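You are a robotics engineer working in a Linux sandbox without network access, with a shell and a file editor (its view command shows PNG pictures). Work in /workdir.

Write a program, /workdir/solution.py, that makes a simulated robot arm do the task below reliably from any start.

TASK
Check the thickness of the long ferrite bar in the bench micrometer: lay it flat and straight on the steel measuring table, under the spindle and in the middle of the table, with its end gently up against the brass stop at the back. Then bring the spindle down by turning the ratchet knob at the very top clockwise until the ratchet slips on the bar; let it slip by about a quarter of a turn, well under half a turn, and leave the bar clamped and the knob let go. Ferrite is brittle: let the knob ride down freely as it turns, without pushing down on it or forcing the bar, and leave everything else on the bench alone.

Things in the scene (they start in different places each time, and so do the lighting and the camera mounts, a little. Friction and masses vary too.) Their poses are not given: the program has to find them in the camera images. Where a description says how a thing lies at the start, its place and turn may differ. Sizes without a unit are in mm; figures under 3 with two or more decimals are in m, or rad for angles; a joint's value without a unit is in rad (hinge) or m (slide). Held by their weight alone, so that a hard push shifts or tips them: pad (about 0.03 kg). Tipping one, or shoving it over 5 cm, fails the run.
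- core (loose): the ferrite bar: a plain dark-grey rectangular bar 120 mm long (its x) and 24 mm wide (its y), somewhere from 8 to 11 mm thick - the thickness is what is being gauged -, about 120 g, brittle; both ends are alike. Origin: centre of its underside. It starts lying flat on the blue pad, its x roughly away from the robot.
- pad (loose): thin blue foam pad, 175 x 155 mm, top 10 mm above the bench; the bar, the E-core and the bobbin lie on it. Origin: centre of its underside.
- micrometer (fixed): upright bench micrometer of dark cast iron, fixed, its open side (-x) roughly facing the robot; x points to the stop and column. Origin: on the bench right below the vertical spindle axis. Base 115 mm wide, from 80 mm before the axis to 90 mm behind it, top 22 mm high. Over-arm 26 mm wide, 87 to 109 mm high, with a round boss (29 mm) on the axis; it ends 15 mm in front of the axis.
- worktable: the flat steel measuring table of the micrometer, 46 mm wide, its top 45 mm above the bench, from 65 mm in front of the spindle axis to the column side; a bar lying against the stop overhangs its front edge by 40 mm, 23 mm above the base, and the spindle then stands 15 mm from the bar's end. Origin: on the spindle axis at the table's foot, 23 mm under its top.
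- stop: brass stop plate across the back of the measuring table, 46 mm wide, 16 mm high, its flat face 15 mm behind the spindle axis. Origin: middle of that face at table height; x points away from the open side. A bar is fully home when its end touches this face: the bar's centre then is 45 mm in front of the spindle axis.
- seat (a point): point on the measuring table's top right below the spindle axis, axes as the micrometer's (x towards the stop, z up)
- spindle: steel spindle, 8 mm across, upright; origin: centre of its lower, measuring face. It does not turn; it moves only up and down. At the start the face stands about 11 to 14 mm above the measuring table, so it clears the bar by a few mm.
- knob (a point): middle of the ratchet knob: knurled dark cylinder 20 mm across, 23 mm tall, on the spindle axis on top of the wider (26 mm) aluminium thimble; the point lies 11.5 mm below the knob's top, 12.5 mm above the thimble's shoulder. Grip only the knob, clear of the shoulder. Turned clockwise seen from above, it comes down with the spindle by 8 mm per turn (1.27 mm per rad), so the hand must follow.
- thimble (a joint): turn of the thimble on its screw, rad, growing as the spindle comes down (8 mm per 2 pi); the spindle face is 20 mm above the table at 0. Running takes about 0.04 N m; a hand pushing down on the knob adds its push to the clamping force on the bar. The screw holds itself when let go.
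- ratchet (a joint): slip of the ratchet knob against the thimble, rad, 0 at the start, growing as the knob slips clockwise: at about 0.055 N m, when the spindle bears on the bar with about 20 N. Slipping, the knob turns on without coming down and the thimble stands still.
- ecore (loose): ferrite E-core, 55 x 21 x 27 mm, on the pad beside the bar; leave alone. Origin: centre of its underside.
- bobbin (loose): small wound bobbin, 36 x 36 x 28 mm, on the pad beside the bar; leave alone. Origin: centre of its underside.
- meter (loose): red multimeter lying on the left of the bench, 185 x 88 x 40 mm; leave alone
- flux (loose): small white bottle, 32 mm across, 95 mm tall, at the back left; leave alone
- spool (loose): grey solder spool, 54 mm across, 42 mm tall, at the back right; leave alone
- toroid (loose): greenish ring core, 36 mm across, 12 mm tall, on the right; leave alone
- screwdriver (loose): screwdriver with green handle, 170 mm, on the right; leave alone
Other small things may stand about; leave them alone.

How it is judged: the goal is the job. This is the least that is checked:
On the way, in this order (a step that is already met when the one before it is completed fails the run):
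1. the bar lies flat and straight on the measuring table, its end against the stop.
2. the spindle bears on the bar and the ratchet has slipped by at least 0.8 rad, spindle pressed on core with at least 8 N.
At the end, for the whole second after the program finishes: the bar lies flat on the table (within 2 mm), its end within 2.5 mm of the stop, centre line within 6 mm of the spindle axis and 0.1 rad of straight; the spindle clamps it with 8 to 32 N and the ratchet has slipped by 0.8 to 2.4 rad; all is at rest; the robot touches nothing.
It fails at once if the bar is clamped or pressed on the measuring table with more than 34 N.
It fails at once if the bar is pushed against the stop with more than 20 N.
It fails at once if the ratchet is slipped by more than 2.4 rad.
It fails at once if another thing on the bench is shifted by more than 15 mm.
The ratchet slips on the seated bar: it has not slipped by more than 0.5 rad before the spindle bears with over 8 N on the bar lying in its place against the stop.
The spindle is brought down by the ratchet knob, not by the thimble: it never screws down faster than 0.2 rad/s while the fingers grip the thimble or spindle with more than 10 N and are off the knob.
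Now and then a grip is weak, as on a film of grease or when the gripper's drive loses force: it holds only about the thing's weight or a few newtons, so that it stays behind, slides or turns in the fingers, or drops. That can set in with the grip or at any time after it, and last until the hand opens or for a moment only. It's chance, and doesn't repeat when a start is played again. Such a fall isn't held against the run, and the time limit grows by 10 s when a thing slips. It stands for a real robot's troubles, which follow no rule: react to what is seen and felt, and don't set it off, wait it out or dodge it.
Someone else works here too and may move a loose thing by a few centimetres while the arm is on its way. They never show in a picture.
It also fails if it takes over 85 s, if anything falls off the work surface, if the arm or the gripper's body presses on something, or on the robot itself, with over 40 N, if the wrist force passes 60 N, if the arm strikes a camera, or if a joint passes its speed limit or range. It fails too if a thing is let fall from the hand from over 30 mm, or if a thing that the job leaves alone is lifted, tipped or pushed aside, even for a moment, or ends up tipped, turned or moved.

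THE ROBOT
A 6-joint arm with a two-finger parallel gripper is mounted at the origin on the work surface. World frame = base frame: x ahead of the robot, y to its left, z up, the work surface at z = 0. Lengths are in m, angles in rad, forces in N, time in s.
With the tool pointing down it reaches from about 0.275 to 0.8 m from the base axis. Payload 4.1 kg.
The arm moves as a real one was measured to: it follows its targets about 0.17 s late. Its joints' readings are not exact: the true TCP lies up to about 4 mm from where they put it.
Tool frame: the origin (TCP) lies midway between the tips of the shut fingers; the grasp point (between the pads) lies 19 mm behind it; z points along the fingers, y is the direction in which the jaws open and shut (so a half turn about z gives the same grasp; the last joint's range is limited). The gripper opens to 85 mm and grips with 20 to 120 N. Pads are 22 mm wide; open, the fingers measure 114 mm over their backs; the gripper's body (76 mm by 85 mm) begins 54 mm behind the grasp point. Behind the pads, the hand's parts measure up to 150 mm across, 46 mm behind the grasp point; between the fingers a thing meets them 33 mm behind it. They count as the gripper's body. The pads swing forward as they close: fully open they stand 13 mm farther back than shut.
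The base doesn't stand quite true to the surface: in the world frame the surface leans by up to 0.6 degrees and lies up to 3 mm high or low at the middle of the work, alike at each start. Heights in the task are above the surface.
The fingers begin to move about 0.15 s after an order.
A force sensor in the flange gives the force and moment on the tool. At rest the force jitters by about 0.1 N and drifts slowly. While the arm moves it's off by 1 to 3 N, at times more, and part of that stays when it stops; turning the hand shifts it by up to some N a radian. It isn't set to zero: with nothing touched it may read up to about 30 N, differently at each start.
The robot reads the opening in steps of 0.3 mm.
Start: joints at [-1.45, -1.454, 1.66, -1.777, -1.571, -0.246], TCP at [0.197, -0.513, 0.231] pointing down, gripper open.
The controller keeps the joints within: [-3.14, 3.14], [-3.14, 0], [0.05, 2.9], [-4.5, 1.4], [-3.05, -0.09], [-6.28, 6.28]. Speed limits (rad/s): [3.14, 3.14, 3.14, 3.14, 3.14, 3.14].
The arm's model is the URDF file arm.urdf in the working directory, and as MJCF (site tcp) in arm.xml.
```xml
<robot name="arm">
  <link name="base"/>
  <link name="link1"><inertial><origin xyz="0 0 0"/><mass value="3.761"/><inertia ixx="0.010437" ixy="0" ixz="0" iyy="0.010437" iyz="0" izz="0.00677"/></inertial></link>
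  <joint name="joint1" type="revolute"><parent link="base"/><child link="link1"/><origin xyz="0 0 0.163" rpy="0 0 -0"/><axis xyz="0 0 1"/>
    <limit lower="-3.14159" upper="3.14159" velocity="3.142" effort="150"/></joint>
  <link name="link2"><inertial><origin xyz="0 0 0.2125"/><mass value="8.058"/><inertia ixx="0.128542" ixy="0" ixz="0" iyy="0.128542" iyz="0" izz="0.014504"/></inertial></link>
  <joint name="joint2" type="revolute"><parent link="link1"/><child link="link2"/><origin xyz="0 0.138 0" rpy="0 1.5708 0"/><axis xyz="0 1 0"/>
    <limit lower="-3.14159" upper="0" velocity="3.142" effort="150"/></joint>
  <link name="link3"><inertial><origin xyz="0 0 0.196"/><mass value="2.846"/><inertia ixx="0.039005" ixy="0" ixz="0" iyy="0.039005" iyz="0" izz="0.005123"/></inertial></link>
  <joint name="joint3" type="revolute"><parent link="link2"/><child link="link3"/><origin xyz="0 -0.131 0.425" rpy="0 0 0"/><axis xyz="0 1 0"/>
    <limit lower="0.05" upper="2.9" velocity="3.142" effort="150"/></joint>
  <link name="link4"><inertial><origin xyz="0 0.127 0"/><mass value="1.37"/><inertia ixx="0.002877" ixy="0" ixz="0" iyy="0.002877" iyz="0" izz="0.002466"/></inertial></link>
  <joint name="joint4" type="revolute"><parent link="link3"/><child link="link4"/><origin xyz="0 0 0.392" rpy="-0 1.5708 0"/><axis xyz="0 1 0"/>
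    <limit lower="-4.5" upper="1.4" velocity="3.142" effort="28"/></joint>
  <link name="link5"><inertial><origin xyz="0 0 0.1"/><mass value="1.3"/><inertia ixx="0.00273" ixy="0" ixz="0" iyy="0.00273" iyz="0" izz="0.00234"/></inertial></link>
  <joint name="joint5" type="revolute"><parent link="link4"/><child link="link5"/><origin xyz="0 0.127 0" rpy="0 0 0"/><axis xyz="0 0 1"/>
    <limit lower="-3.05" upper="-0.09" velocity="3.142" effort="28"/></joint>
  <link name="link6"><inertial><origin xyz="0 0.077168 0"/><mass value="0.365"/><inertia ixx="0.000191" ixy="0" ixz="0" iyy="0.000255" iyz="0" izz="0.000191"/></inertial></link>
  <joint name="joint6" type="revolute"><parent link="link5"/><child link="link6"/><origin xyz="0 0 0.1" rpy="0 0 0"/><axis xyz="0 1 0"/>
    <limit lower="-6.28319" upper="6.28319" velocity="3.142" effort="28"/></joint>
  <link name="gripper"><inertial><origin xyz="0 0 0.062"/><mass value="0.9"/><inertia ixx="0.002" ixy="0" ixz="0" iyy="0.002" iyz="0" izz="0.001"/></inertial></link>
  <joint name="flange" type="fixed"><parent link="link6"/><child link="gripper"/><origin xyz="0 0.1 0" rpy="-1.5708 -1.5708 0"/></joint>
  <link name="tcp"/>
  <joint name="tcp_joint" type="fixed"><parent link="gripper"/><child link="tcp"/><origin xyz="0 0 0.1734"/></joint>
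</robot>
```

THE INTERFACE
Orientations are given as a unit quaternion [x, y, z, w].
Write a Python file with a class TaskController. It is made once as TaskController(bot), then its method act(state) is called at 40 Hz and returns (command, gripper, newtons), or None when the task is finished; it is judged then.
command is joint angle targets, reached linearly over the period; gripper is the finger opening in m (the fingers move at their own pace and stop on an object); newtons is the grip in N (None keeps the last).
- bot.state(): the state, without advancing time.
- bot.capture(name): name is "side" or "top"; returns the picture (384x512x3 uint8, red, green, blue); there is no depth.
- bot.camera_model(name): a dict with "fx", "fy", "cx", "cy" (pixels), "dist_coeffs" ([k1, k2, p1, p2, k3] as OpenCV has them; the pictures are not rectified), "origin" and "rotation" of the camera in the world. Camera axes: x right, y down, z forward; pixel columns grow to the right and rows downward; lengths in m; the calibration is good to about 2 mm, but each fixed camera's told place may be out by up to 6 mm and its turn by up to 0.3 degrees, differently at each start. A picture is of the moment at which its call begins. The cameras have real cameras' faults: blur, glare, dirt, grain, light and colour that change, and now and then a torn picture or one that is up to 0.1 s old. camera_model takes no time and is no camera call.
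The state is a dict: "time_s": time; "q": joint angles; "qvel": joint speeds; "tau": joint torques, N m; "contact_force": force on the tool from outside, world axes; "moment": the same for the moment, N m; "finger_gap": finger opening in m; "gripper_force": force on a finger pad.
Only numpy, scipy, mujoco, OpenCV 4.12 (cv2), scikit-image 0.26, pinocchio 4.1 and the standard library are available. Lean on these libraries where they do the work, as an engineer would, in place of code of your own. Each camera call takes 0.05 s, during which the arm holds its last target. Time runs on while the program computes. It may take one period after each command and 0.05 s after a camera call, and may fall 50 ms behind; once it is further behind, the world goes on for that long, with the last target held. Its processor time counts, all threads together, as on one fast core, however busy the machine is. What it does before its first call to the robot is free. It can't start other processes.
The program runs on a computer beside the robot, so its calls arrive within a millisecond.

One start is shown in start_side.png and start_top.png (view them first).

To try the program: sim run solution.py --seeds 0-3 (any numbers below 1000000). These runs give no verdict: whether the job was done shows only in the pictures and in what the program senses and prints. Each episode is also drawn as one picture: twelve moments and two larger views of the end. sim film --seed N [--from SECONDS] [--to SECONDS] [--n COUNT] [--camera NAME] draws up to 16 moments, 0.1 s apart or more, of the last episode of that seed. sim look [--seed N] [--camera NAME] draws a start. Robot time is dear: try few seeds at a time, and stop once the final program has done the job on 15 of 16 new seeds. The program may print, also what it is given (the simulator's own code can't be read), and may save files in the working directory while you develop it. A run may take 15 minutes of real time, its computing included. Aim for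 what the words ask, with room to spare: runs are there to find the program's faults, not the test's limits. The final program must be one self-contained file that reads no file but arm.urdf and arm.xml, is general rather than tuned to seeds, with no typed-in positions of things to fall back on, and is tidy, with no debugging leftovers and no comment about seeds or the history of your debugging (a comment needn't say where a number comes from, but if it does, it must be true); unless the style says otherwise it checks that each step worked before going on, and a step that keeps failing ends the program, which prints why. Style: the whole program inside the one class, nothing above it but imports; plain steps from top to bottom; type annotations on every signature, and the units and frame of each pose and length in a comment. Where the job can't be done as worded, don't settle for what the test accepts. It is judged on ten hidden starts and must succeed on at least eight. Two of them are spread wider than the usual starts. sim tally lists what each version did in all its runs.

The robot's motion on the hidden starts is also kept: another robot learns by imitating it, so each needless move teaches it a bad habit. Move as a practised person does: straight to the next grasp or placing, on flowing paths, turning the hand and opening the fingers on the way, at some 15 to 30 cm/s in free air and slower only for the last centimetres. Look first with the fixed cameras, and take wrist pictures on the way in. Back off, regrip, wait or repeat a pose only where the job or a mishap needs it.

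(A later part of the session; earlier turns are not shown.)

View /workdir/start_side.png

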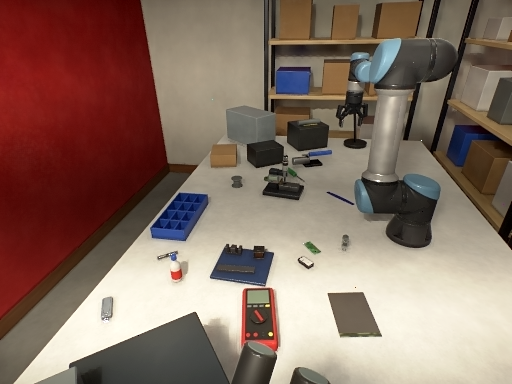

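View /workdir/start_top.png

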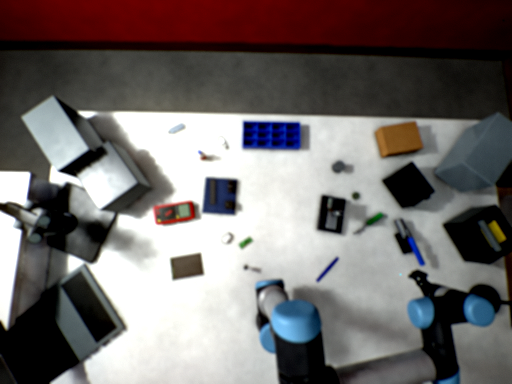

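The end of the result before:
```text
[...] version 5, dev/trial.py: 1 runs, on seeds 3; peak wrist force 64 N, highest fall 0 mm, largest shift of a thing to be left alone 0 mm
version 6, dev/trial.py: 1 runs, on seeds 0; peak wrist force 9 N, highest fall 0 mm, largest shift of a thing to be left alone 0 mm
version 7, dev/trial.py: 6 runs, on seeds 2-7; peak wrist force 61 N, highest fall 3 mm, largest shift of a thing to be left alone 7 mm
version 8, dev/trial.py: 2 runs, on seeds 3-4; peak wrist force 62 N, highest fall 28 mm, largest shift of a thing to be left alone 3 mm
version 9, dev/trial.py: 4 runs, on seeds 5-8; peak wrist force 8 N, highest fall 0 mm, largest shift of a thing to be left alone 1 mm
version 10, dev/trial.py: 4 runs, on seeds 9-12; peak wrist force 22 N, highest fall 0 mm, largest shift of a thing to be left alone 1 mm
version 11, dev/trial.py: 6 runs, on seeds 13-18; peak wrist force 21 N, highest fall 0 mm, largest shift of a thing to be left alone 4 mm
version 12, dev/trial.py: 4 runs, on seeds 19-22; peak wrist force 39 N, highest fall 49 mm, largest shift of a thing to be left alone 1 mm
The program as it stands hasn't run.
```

```bash
cd /workdir && cat dev/util.py dev/fake.py dev/look.py; python - <<'P'
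import pickle,numpy as np
np.set_printoptions(suppress=True,precision=4,linewidth=200)
for s in (19,20,21):
    D=pickle.load(open(f'data/run{s}.pkl','rb'))
    print(s,[(n,round(st['time_s'],2)) for n,st,im in D['pics']][::4])
    for e in D['ev']: print('  ',e[0],round(e[1],2),e[2]['bar'],e[2]['micrometer'],e[2]['hand'])
P
```

```text
import pickle,cv2,numpy as np
from scipy.spatial.transform import Rotation as Rot
def load(s): return pickle.load(open(f'/workdir/data/s{s}.pkl','rb'))
def proj(c,P):
    p=(np.atleast_2d(P)-c['origin'])@Rot.from_quat(c['rotation']).as_matrix()
    u=p[:,:2]/p[:,2:]; u=u*(1+c['dist_coeffs'][0]*(u**2).sum(1,keepdims=True))
    return u*[c['fx'],c['fy']]+[c['cx'],c['cy']]
def back(c,uv,z):
    K=np.array([[c['fx'],0,c['cx']],[0,c['fy'],c['cy']],[0,0,1]])
    u=cv2.undistortPoints(np.array(uv,float).reshape(-1,1,2),K,c['dist_coeffs']).reshape(-1,2)
    d=np.c_[u,np.ones(len(u))]@Rot.from_quat(c['rotation']).as_matrix().T
    return c['origin']+d*((z-c['origin'][2])/d[:,2:])
import sys; sys.path.insert(0,'/workdir'); sys.path.insert(0,'/workdir/dev')
from util import *
import time
from solution import TaskController as TC
class Bot:
    def __init__(s,d): s.d=d; s.i=0; s.t=0
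    def capture(s,n): s.i+=1; return s.d['img'][n][s.i%len(s.d['img'][n])]
    def camera_model(s,n): return s.d['cam'][n]
    def state(s): return dict(s.d['st'],time_s=s.t)
def drive(g):
    T=[]
    while True:
        t=time.process_time()
        try: next(g)
        except StopIteration as e: return e.value,T
        T.append(time.process_time()-t)
if __name__=='__main__':
  for s in map(int,sys.argv[1:]) if len(sys.argv)>1 else range(24):
    c=TC(Bot(load(s))); f=c.fit; E=[]
    def fit(*a):
        r=yield from f(*a); E.append(round(float(r[1]),2)); return r
    c.fit=fit
    _,T=drive(c.survey())
    t=time.process_time(); mv=[c.bar_has_moved() for i in range(4)]
    print(s,c.micrometer[[0,1,3]].round(4),E,c.bar[[0,1,3]].round(3),(c.side_bias[[0,1,3]]*[1e3,1e3,1]).round(2),np.round([T[0],T[-1]],3),mv,round((time.process_time()-t)/4,3))
from fake import *
np.set_printoptions(suppress=True,linewidth=200,precision=4)
s=sys.argv[1]; D=pickle.load(open(f'/workdir/data/run{s}.pkl','rb')); P=D['pics']
c=TC(Bot(dict(cam=D['cam'],st=P[0][1],img={})))
G=[]
for n,st,im in P:
    if G and G[-1][0]==n and st['time_s']-G[-1][2]<.06: G[-1][1].append(im); G[-1][2]=st['time_s']
    else: G.append([n,[im],st['time_s']])
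T=[]
for n,ims,t in G:
    ev=[e for e in D['ev'] if e[1]>t]; bar=(ev[0] if ev else D['ev'][-1])[2]['bar']
    print(n,len(ims),round(t,2),bar)
    im=np.mean(ims,0); lo=c.project(n,bar[None,:3])[0].astype(int)-[40,40]; Z=6
    cr=im[lo[1]:lo[1]+70,lo[0]:lo[0]+80,::-1]; cr=cv2.resize((255*(cr/255)**.6).astype(np.uint8),None,fx=Z,fy=Z,interpolation=cv2.INTER_CUBIC)
    q=c.project(n,np.array([c.at(bar,x,y,.005)[:3] for x,y in((-.06,-.012),(.06,-.012),(.06,.012),(-.06,.012))]))
    cv2.polylines(cr,[np.int32(((q-lo+.5)*Z-.5)*16)],True,(0,0,255),1,cv2.LINE_AA,4); cv2.putText(cr,'%s %.1f'%(n,t),(5,20),0,.7,(0,0,255),2); T.append(cr)
T+=[T[0]*0]*(-len(T)%4); cv2.imwrite(sys.argv[2] if len(sys.argv)>2 else '/tmp/a.png',np.vstack([np.hstack(T[i:i+4]) for i in range(0,len(T),4)]))
19 [('side', 0.0), ('top', 0.2), ('side', 3.58), ('side', 9.41), ('top', 9.61)]
   measure_micrometer 0.0 [0.4829 0.1348 0.01   0.1466 0.    ] [0. 0. 0. 0. 0.] [ 0.1972 -0.5134  0.2313 -1.204   0.    ]
   pick_bar 0.81 [0.4829 0.1348 0.01   0.1466 0.    ] [ 0.5804 -0.1484  0.     -0.2546  0.    ] [ 0.1973 -0.5134  0.2313 -1.204  -0.0001]
   close_on_bar 4.88 [0.4829 0.1348 0.01   0.1466 0.    ] [ 0.5804 -0.1484  0.     -0.2546  0.    ] [0.476  0.1338 0.0078 0.1465 0.2001]
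   lay_bar 5.21 [0.4829 0.1348 0.01   0.1466 0.    ] [ 0.5804 -0.1484 -0.0015 -0.2546  0.    ] [0.4762 0.1338 0.0107 0.1466 0.2009]
   recover 6.81 [0.4829 0.1348 0.01   0.1466 0.    ] [ 0.5804 -0.1484 -0.0015 -0.2546  0.    ] [ 0.4086 -0.0911  0.0664 -0.2491  0.1999]
   let_go 7.11 [0.4829 0.1348 0.01   0.1466 0.    ] [ 0.5804 -0.1484 -0.0015 -0.2546  0.    ] [ 0.4082 -0.1042  0.0657 -0.2546  0.1999]
   recover 7.53 [0.4829 0.1348 0.01   0.1466 0.    ] [ 0.5804 -0.1484 -0.0015 -0.2546  0.    ] [ 0.4082 -0.1049  0.0657 -0.2547  0.2001]
   pick_bar 9.26 [ 0.4162 -0.077   0.     -0.204   0.    ] [ 0.5804 -0.1484 -0.0015 -0.2546  0.    ] [ 0.3041 -0.2856  0.225  -0.2497  0.1998]
   close_on_bar 14.2 [ 0.4162 -0.077   0.     -0.204   0.    ] [ 0.5804 -0.1484 -0.0015 -0.2546  0.    ] [ 0.4113 -0.076  -0.0025 -0.204   0.2   ]
   lay_bar 14.53 [ 0.4162 -0.077   0.     -0.204   0.    ] [ 0.5804 -0.1484 -0.0018 -0.2546  0.    ] [ 0.4116 -0.0762  0.0003 -0.2039  0.201 ]
   measure_held_bar 15.43 [ 0.4162 -0.077   0.     -0.204   0.    ] [ 0.5804 -0.1484 -0.0018 -0.2546  0.    ] [ 0.4057 -0.1006  0.0662 -0.2513  0.2   ]
   lay_bar 16.12 [ 0.4162 -0.077   0.     -0.204   0.    ] [ 0.5736 -0.1478 -0.0018 -0.2546  0.    ] [ 0.4304 -0.1094  0.0625 -0.2546  0.1997]
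   push_bar_home 18.05 [ 0.4162 -0.077   0.     -0.204   0.    ] [ 0.5742 -0.1508 -0.0035 -0.2546  0.    ] [ 0.5044 -0.1298  0.0438 -0.2546  0.1998]
   let_go 20.77 [ 0.5306 -0.1395  0.0415 -0.2546  0.    ] [ 0.5742 -0.1508 -0.0035 -0.2546  0.    ] [ 0.5317 -0.1397  0.0443 -0.2546  0.1994]
   grip_knob 21.05 [ 0.5306 -0.1395  0.0415 -0.2546  0.    ] [ 0.5742 -0.1508 -0.0035 -0.2546  0.    ] [ 0.5316 -0.1397  0.0443 -0.2546  0.1995]
   close_on_knob 22.5 [ 0.5306 -0.1395  0.0415 -0.2546  0.    ] [ 0.5742 -0.1508 -0.0035 -0.2546  0.    ] [ 0.5726 -0.1505  0.1597 -0.2546  0.0016]
   screw_down 23.77 [ 0.5306 -0.1395  0.0415 -0.2546  0.    ] [ 0.574  -0.1514 -0.0035 -0.2546  0.    ] [ 0.5739 -0.1514  0.1597 -0.2547  0.0002]
   slip_ratchet 26.82 [ 0.5306 -0.1395  0.0415 -0.2546  0.    ] [ 0.574  -0.1514 -0.0035 -0.2546  0.    ] [ 0.5706 -0.1511  0.1563 -3.0309 -0.0003]
   let_go 28.2 [ 0.5306 -0.1395  0.0415 -0.2546  0.    ] [ 0.574  -0.1514 -0.0035 -0.2546  0.    ] [ 0.5716 -0.1496  0.1564 -4.3747 -0.    ]
   withdraw 28.48 [ 0.5306 -0.1395  0.0415 -0.2546  0.    ] [ 0.574  -0.1514 -0.0035 -0.2546  0.    ] [ 0.5717 -0.1495  0.1564 -4.4151  0.0001]
   end 29.18 [ 0.5306 -0.1395  0.0415 -0.2546  0.    ] [ 0.574  -0.1514 -0.0035 -0.2546  0.    ] [ 0.5718 -0.1496  0.1996 -4.4171 -0.0003]
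20 [('side', 0.0), ('top', 0.2), ('side', 3.83), ('side', 10.51), ('top', 10.71), ('side', 16.48), ('top', 16.68), ('side', 22.52), ('top', 22.72), ('side', 28.52), ('top', 28.73)]
   measure_micrometer 0.0 [0.5406 0.0824 0.01   0.2437 0.    ] [0. 0. 0. 0. 0.] [ 0.1972 -0.5134  0.2313 -1.204   0.    ]
   pick_bar 0.86 [0.5406 0.0824 0.01   0.2437 0.    ] [ 0.5434 -0.179   0.      0.014   0.    ] [ 0.1973 -0.5134  0.2313 -1.204   0.    ]
   close_on_bar 5.18 [0.5406 0.0824 0.01   0.2437 0.    ] [ 0.5434 -0.179   0.      0.014   0.    ] [0.5339 0.0807 0.0071 0.2437 0.2   ]
   lay_bar 5.51 [0.5406 0.0824 0.01   0.2437 0.    ] [ 0.5434 -0.179  -0.0022  0.014   0.    ] [0.5341 0.0807 0.01   0.2437 0.2009]
   measure_held_bar 7.46 [0.5406 0.0824 0.01   0.2437 0.    ] [ 0.5434 -0.179  -0.0022  0.014   0.    ] [ 0.3882 -0.1755  0.0651  0.0139  0.1996]
   recover 7.96 [0.5406 0.0824 0.01   0.2437 0.    ] [ 0.5434 -0.179  -0.0022  0.014   0.    ] [ 0.3983 -0.1811  0.0638  0.0139  0.2   ]
   let_go 8.26 [0.5406 0.0824 0.01   0.2437 0.    ] [ 0.5434 -0.179  -0.0022  0.014   0.    ] [ 0.411  -0.1808  0.0621  0.0141  0.2001]
   recover 8.68 [0.5406 0.0824 0.01   0.2437 0.    ] [ 0.5434 -0.179  -0.0022  0.014   0.    ] [ 0.4122 -0.1808  0.0619  0.014   0.2   ]
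   pick_bar 10.51 [ 0.4044 -0.2002  0.     -0.2012  0.    ] [ 0.5434 -0.179  -0.0022  0.014   0.    ] [ 0.25   -0.3572  0.225   0.0135  0.1999]
   recover 14.22 [ 0.4044 -0.2002  0.     -0.2012  0.    ] [ 0.5434 -0.179  -0.0022  0.014   0.    ] [ 0.3996 -0.1992  0.0164 -0.2011  0.2001]
   pick_bar 16.48 [ 0.4051 -0.2025  0.     -0.2018  0.    ] [ 0.5434 -0.179  -0.0022  0.014   0.    ] [ 0.2411 -0.3737  0.225  -0.2016  0.1998]
   recover 20.24 [ 0.4051 -0.2025  0.     -0.2018  0.    ] [ 0.5434 -0.179  -0.0022  0.014   0.    ] [ 0.4002 -0.2014  0.0162 -0.2018  0.2   ]
   pick_bar 22.52 [ 0.4045 -0.2029  0.     -0.2271  0.    ] [ 0.5434 -0.179  -0.0022  0.014   0.    ] [ 0.2407 -0.3759  0.225  -0.2022  0.1999]
   recover 26.27 [ 0.4045 -0.2029  0.     -0.2271  0.    ] [ 0.5434 -0.179  -0.0022  0.014   0.    ] [ 0.3997 -0.2018  0.0163 -0.2271  0.2001]
   pick_bar 28.52 [ 0.4053 -0.2033  0.     -0.2126  0.    ] [ 0.5434 -0.179  -0.0022  0.014   0.    ] [ 0.24   -0.3759  0.225  -0.2275  0.1999]
   end 32.27 [ 0.4053 -0.2033  0.     -0.2126  0.    ] [ 0.5434 -0.179  -0.0022  0.014   0.    ] [ 0.4005 -0.2022  0.0164 -0.2126  0.2001]
21 [('side', 0.0), ('top', 0.2), ('side', 3.09), ('side', 12.89), ('top', 13.09), ('side', 25.19), ('side', 25.39)]
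   measure_micrometer 0.0 [ 0.647  -0.227   0.01   -0.3204  0.    ] [0. 0. 0. 0. 0.] [ 0.1973 -0.5134  0.2313 -1.204   0.    ]
   pick_bar 0.89 [ 0.647  -0.227   0.01   -0.3204  0.    ] [ 0.6279  0.1389  0.     -0.2339  0.    ] [ 0.1972 -0.5134  0.2313 -1.204  -0.    ]
   close_on_bar 4.69 [ 0.647  -0.227   0.01   -0.3204  0.    ] [ 0.6279  0.1389  0.     -0.2339  0.    ] [ 0.6403 -0.2248  0.0042 -0.3204  0.2001]
   lay_bar 5.02 [ 0.647  -0.227   0.01   -0.3204  0.    ] [ 0.6279  0.1389 -0.0051 -0.2339  0.    ] [ 0.6405 -0.2249  0.0071 -0.3204  0.2009]
   measure_held_bar 7.69 [ 0.647  -0.227   0.01   -0.3204  0.    ] [ 0.6279  0.1389 -0.0051 -0.2339  0.    ] [ 0.4557  0.1749  0.062  -0.2335  0.1995]
   lay_bar 8.39 [ 0.647  -0.227   0.01   -0.3204  0.    ] [ 0.6355  0.125  -0.0051 -0.2339  0.    ] [ 0.4774  0.1747  0.0591 -0.2338  0.1996]
   push_bar_home 9.67 [ 0.647  -0.227   0.01   -0.3204  0.    ] [ 0.6345  0.1284 -0.0026 -0.2339  0.    ] [ 0.5504  0.1457  0.045  -0.2339  0.1996]
   recover 10.09 [ 0.647  -0.227   0.01   -0.3204  0.    ] [ 0.6345  0.1284 -0.0026 -0.2339  0.    ] [ 0.554   0.1459  0.0456 -0.2339  0.1998]
   let_go 10.39 [ 0.647  -0.227   0.01   -0.3204  0.    ] [ 0.6345  0.1284 -0.0026 -0.2339  0.    ] [ 0.5541  0.146   0.0459 -0.2339  0.2005]
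   recover 10.82 [ 0.647  -0.227   0.01   -0.3204  0.    ] [ 0.6345  0.1284 -0.0026 -0.2339  0.    ] [ 0.5538  0.146   0.0456 -0.2339  0.1997]
   pick_bar 12.89 [ 0.5031  0.1607  0.011  -0.3094  0.1813] [ 0.6345  0.1284 -0.0026 -0.2339  0.    ] [ 0.5488 -0.1574  0.225  -0.2343  0.1999]
   close_on_bar 18.44 [ 0.5031  0.1607  0.011  -0.3094  0.1813] [ 0.6345  0.1284 -0.0026 -0.2339  0.    ] [ 0.4984  0.1622  0.0022 -0.3094  0.1999]
   recover 18.77 [ 0.5031  0.1607  0.011  -0.3094  0.1813] [ 0.6345  0.1284 -0.0026 -0.2339  0.    ] [ 0.4986  0.1623  0.0049 -0.3094  0.2004]
   put_bar_back 19.07 [ 0.647  -0.227   0.01   -0.3204  0.    ] [ 0.6345  0.1284 -0.0026 -0.2339  0.    ] [ 0.4984  0.1622  0.005  -0.3094  0.1998]
   let_go 24.14 [ 0.647  -0.227   0.01   -0.3204  0.    ] [ 0.6345  0.1284 -0.0026 -0.2339  0.    ] [ 0.6424 -0.2255  0.0098 -0.3204  0.2006]
   find_bar_below_hand 24.42 [ 0.647  -0.227   0.01   -0.3204  0.    ] [ 0.6345  0.1284 -0.0026 -0.2339  0.    ] [ 0.6424 -0.2255  0.0096 -0.3204  0.2006]
   pick_bar 25.19 [ 0.6544 -0.2235  0.01   -0.3904  0.    ] [ 0.6345  0.1284 -0.0026 -0.2339  0.    ] [ 0.6426 -0.2256  0.0837 -0.3203  0.2007]
   close_on_bar 27.34 [ 0.6544 -0.2235  0.01   -0.3904  0.    ] [ 0.6345  0.1284 -0.0026 -0.2339  0.    ] [ 0.6479 -0.2208  0.004  -0.3903  0.2001]
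   lay_bar 27.67 [ 0.6544 -0.2235  0.01   -0.3904  0.    ] [ 0.6345  0.1284 -0.0053 -0.2339  0.    ] [ 0.6481 -0.2209  0.0069 -0.3903  0.2009]
   measure_held_bar 30.29 [ 0.6544 -0.2235  0.01   -0.3904  0.    ] [ 0.6345  0.1284 -0.0053 -0.2339  0.    ] [ 0.4616  0.1648  0.0619 -0.2336  0.1995]
   lay_bar 30.99 [ 0.6544 -0.2235  0.01   -0.3904  0.    ] [ 0.636   0.1248 -0.0053 -0.2339  0.    ] [ 0.4834  0.1645  0.059  -0.2338  0.1997]
   push_bar_home 32.22 [ 0.6544 -0.2235  0.01   -0.3904  0.    ] [ 0.6351  0.1279 -0.0031 -0.2339  0.    ] [ 0.5531  0.1447  0.0448 -0.2338  0.1998]
   let_go 34.99 [ 0.5913  0.1383  0.0419 -0.2339  0.    ] [ 0.6351  0.1279 -0.0031 -0.2339  0.    ] [ 0.5813  0.1407  0.0453 -0.2338  0.1995]
   grip_knob 35.27 [ 0.5913  0.1383  0.0419 -0.2339  0.    ] [ 0.6351  0.1279 -0.0031 -0.2339  0.    ] [ 0.5812  0.1407  0.0453 -0.2338  0.1996]
   close_on_knob 36.72 [ 0.5913  0.1383  0.0419 -0.2339  0.    ] [ 0.6351  0.1279 -0.0031 -0.2339  0.    ] [ 0.6336  0.1282  0.16   -0.234   0.0015]
   screw_down 38.09 [ 0.5913  0.1383  0.0419 -0.2339  0.    ] [ 0.6355  0.1296 -0.0031 -0.2339  0.    ] [ 0.6354  0.1296  0.1603 -0.2338  0.0003]
   let_go 41.94 [ 0.5913  0.1383  0.0419 -0.2339  0.    ] [ 0.6355  0.1296 -0.0031 -0.2339  0.    ] [ 0.6338  0.1307  0.1558 -3.8012 -0.    ]
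   clamp_bar 42.22 [ 0.5913  0.1383  0.0419 -0.2339  0.    ] [ 0.6355  0.1296 -0.0031 -0.2339  0.    ] [ 0.6339  0.1307  0.1557 -3.8901 -0.0001]
   close_on_knob 44.87 [ 0.5913  0.1383  0.0419 -0.2339  0.    ] [ 0.6355  0.1296 -0.0031 -0.2339  0.    ] [ 0.6354  0.1298  0.1602 -0.2366  0.    ]
   screw_down 46.02 [ 0.5913  0.1383  0.0419 -0.2339  0.    ] [ 0.6355  0.1296 -0.0031 -0.2339  0.    ] [ 0.6354  0.1297  0.1603 -0.2339  0.0001]
   slip_ratchet 46.54 [ 0.5913  0.1383  0.0419 -0.2339  0.    ] [ 0.6355  0.1296 -0.0031 -0.2339  0.    ] [ 0.6354  0.1296  0.1602 -0.4883  0.0005]
   let_go 47.92 [ 0.5913  0.1383  0.0419 -0.2339  0.    ] [ 0.6355  0.1296 -0.0031 -0.2339  0.    ] [ 0.6342  0.1292  0.1603 -1.8289 -0.0001]
   withdraw 48.19 [ 0.5913  0.1383  0.0419 -0.2339  0.    ] [ 0.6355  0.1296 -0.0031 -0.2339  0.    ] [ 0.6342  0.1291  0.1603 -1.8693 -0.    ]
   end 48.89 [ 0.5913  0.1383  0.0419 -0.2339  0.    ] [ 0.6355  0.1296 -0.0031 -0.2339  0.    ] [ 0.6342  0.1291  0.2035 -1.8713 -0.0001]
```

```bash
cd /workdir && python dev/look.py 20 /tmp/a.png
```

View /tmp/a.png

```text
side 4 0.15 [0.5406 0.0824 0.01   0.2437 0.    ]
top 4 0.35 [0.5406 0.0824 0.01   0.2437 0.    ]
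side 1 3.83 [0.5406 0.0824 0.01   0.2437 0.    ]
side 3 7.56 [0.5406 0.0824 0.01   0.2437 0.    ]
side 4 10.66 [ 0.4044 -0.2002  0.     -0.2012  0.    ]
top 4 10.86 [ 0.4044 -0.2002  0.     -0.2012  0.    ]
side 4 16.62 [ 0.4051 -0.2025  0.     -0.2018  0.    ]
top 4 16.82 [ 0.4051 -0.2025  0.     -0.2018  0.    ]
side 4 22.67 [ 0.4045 -0.2029  0.     -0.2271  0.    ]
top 4 22.87 [ 0.4045 -0.2029  0.     -0.2271  0.    ]
side 4 28.68 [ 0.4053 -0.2033  0.     -0.2126  0.    ]
top 4 28.88 [ 0.4053 -0.2033  0.     -0.2126  0.    ]
```

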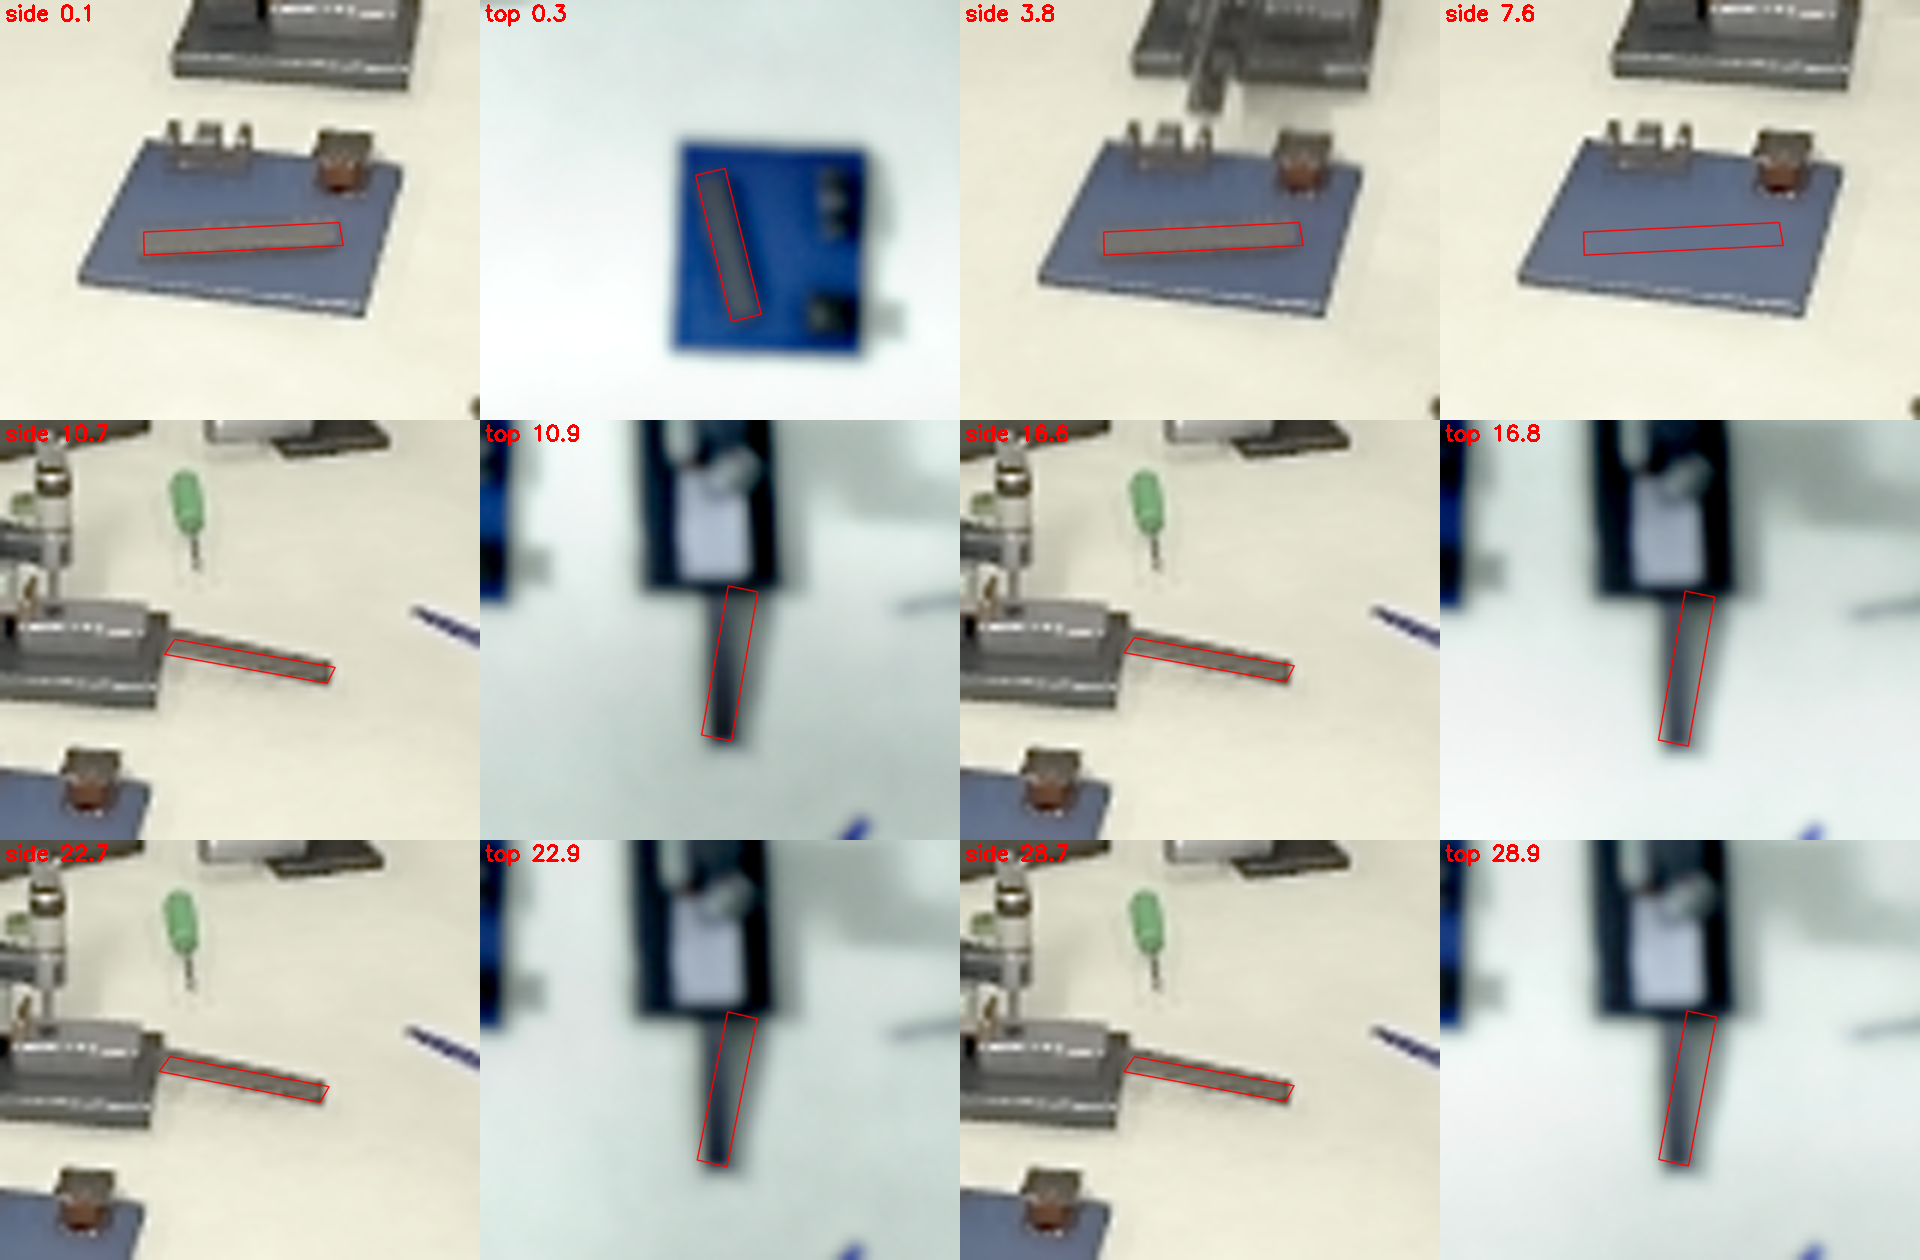

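```bash
cd /workdir && cat > dev/drop.py <<'P'
from fake import *
np.set_printoptions(suppress=True,linewidth=200,precision=4)
for s,t0 in ((19,9.3),(20,10.5),(20,16.4),(21,12.8)):
    D=pickle.load(open(f'/workdir/data/run{s}.pkl','rb')); P=D['pics']
    def ims(t): return {n:[im for m,st,im in P if m==n and t-.02<st['time_s']<t+.45] for n in('side','top')}
    b=Bot(dict(cam=D['cam'],st=P[0][1],img=ims(0))); c=TC(b); drive(c.survey())
    e=[e for e in D['ev'] if e[0]=='recover'][0]; near=e[2]['hand']*[1,1,0,1,0]
    b.d['img']=ims(t0); sb=c.side_bias.copy()
    pictures = {name: c.photograph(name, 4) for name in c.cameras}
    ch = {name: c.openness(pictures[name]) - c.openness(c.first_look[name]) for name in pictures}
    for m in (0,.008,.016):
        B=TC.BASE.copy(); c.BASE=B+np.array([-m,m,-m,m,0,0])
        poses=c.resting(c.grid(near,.13,.005,.9,.1))
        sc=c.bar_scores('side',ch['side'],poses+sb)+c.bar_scores('top',ch['top'],poses)
        for nm,k in (('flat',abs(poses[:,4])<.03),('lean',abs(poses[:,4])>=.03)):
            i=np.argmax(np.where(k,sc,-9)); print(s,m,nm,poses[i],round(sc[i],2))
P
cd dev && python drop.py
```

```text
Traceback (most recent call last):
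  File "/workdir/dev/drop.py", line 6, in <module>
    b=Bot(dict(cam=D['cam'],st=P[0][1],img=ims(0))); c=TC(b); drive(c.survey())
                                                       ~~^^^
  File "/workdir/solution.py", line 78, in __init__
    self.model = mujoco.MjModel.from_xml_path("arm.xml")
                 ~~~~~~~~~~~~~~~~~~~~~~~~~~~~^^^^^^^^^^^
ValueError: ParseXML: Error opening file 'arm.xml'
```

```bash
cd /workdir && python dev/drop.py
```

```text
19 0 flat [ 0.4136 -0.0761  0.     -0.2491  0.    ] 4.84
19 0 lean [ 0.4536 -0.0861  0.011  -0.3491  0.1813] 1.85
19 0.008 flat [ 0.4136 -0.0761  0.     -0.2491  0.    ] 4.83
19 0.008 lean [ 0.4486 -0.0811  0.011  -0.2491  0.1813] 1.96
19 0.016 flat [ 0.4136 -0.0761  0.     -0.2491  0.    ] 4.83
19 0.016 lean [ 0.4436 -0.0811  0.011  -0.2491  0.1813] 2.12
20 0 flat [ 0.4033 -0.2061  0.     -0.1861  0.    ] 2.84
20 0 lean [ 0.4083 -0.1911  0.011   0.0139  0.1813] 2.68
20 0.008 flat [ 0.3983 -0.2061  0.     -0.2861  0.    ] 2.77
20 0.008 lean [ 0.4033 -0.1911  0.011   0.0139  0.1813] 3.15
20 0.016 flat [ 0.3883 -0.2061  0.     -0.2861  0.    ] 2.07
20 0.016 lean [ 0.4033 -0.1911  0.0121  0.0139  0.199 ] 3.05
20 0 flat [ 0.4033 -0.2061  0.     -0.1861  0.    ] 2.44
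20 0 lean [ 0.4083 -0.1911  0.011   0.0139  0.1813] 2.26
20 0.008 flat [ 0.3983 -0.2061  0.     -0.2861  0.    ] 2.26
20 0.008 lean [ 0.4033 -0.1911  0.011   0.0139  0.1813] 2.61
20 0.016 flat [ 0.3883 -0.2061  0.     -0.2861  0.    ] 1.64
20 0.016 lean [ 0.4033 -0.1911  0.0121  0.0139  0.199 ] 2.52
21 0 flat [ 0.489   0.1609  0.     -0.2339  0.    ] 1.56
21 0 lean [ 0.514   0.1559  0.0225 -0.4339  0.3588] 2.84
21 0.008 flat [ 0.544   0.1409  0.022  -0.6339  0.    ] 1.55
21 0.008 lean [ 0.514   0.1559  0.0225 -0.4339  0.3588] 2.84
21 0.016 flat [ 0.544   0.1409  0.022  -0.6339  0.    ] 1.55
21 0.016 lean [ 0.514   0.1559  0.0225 -0.4339  0.3588] 2.84
```

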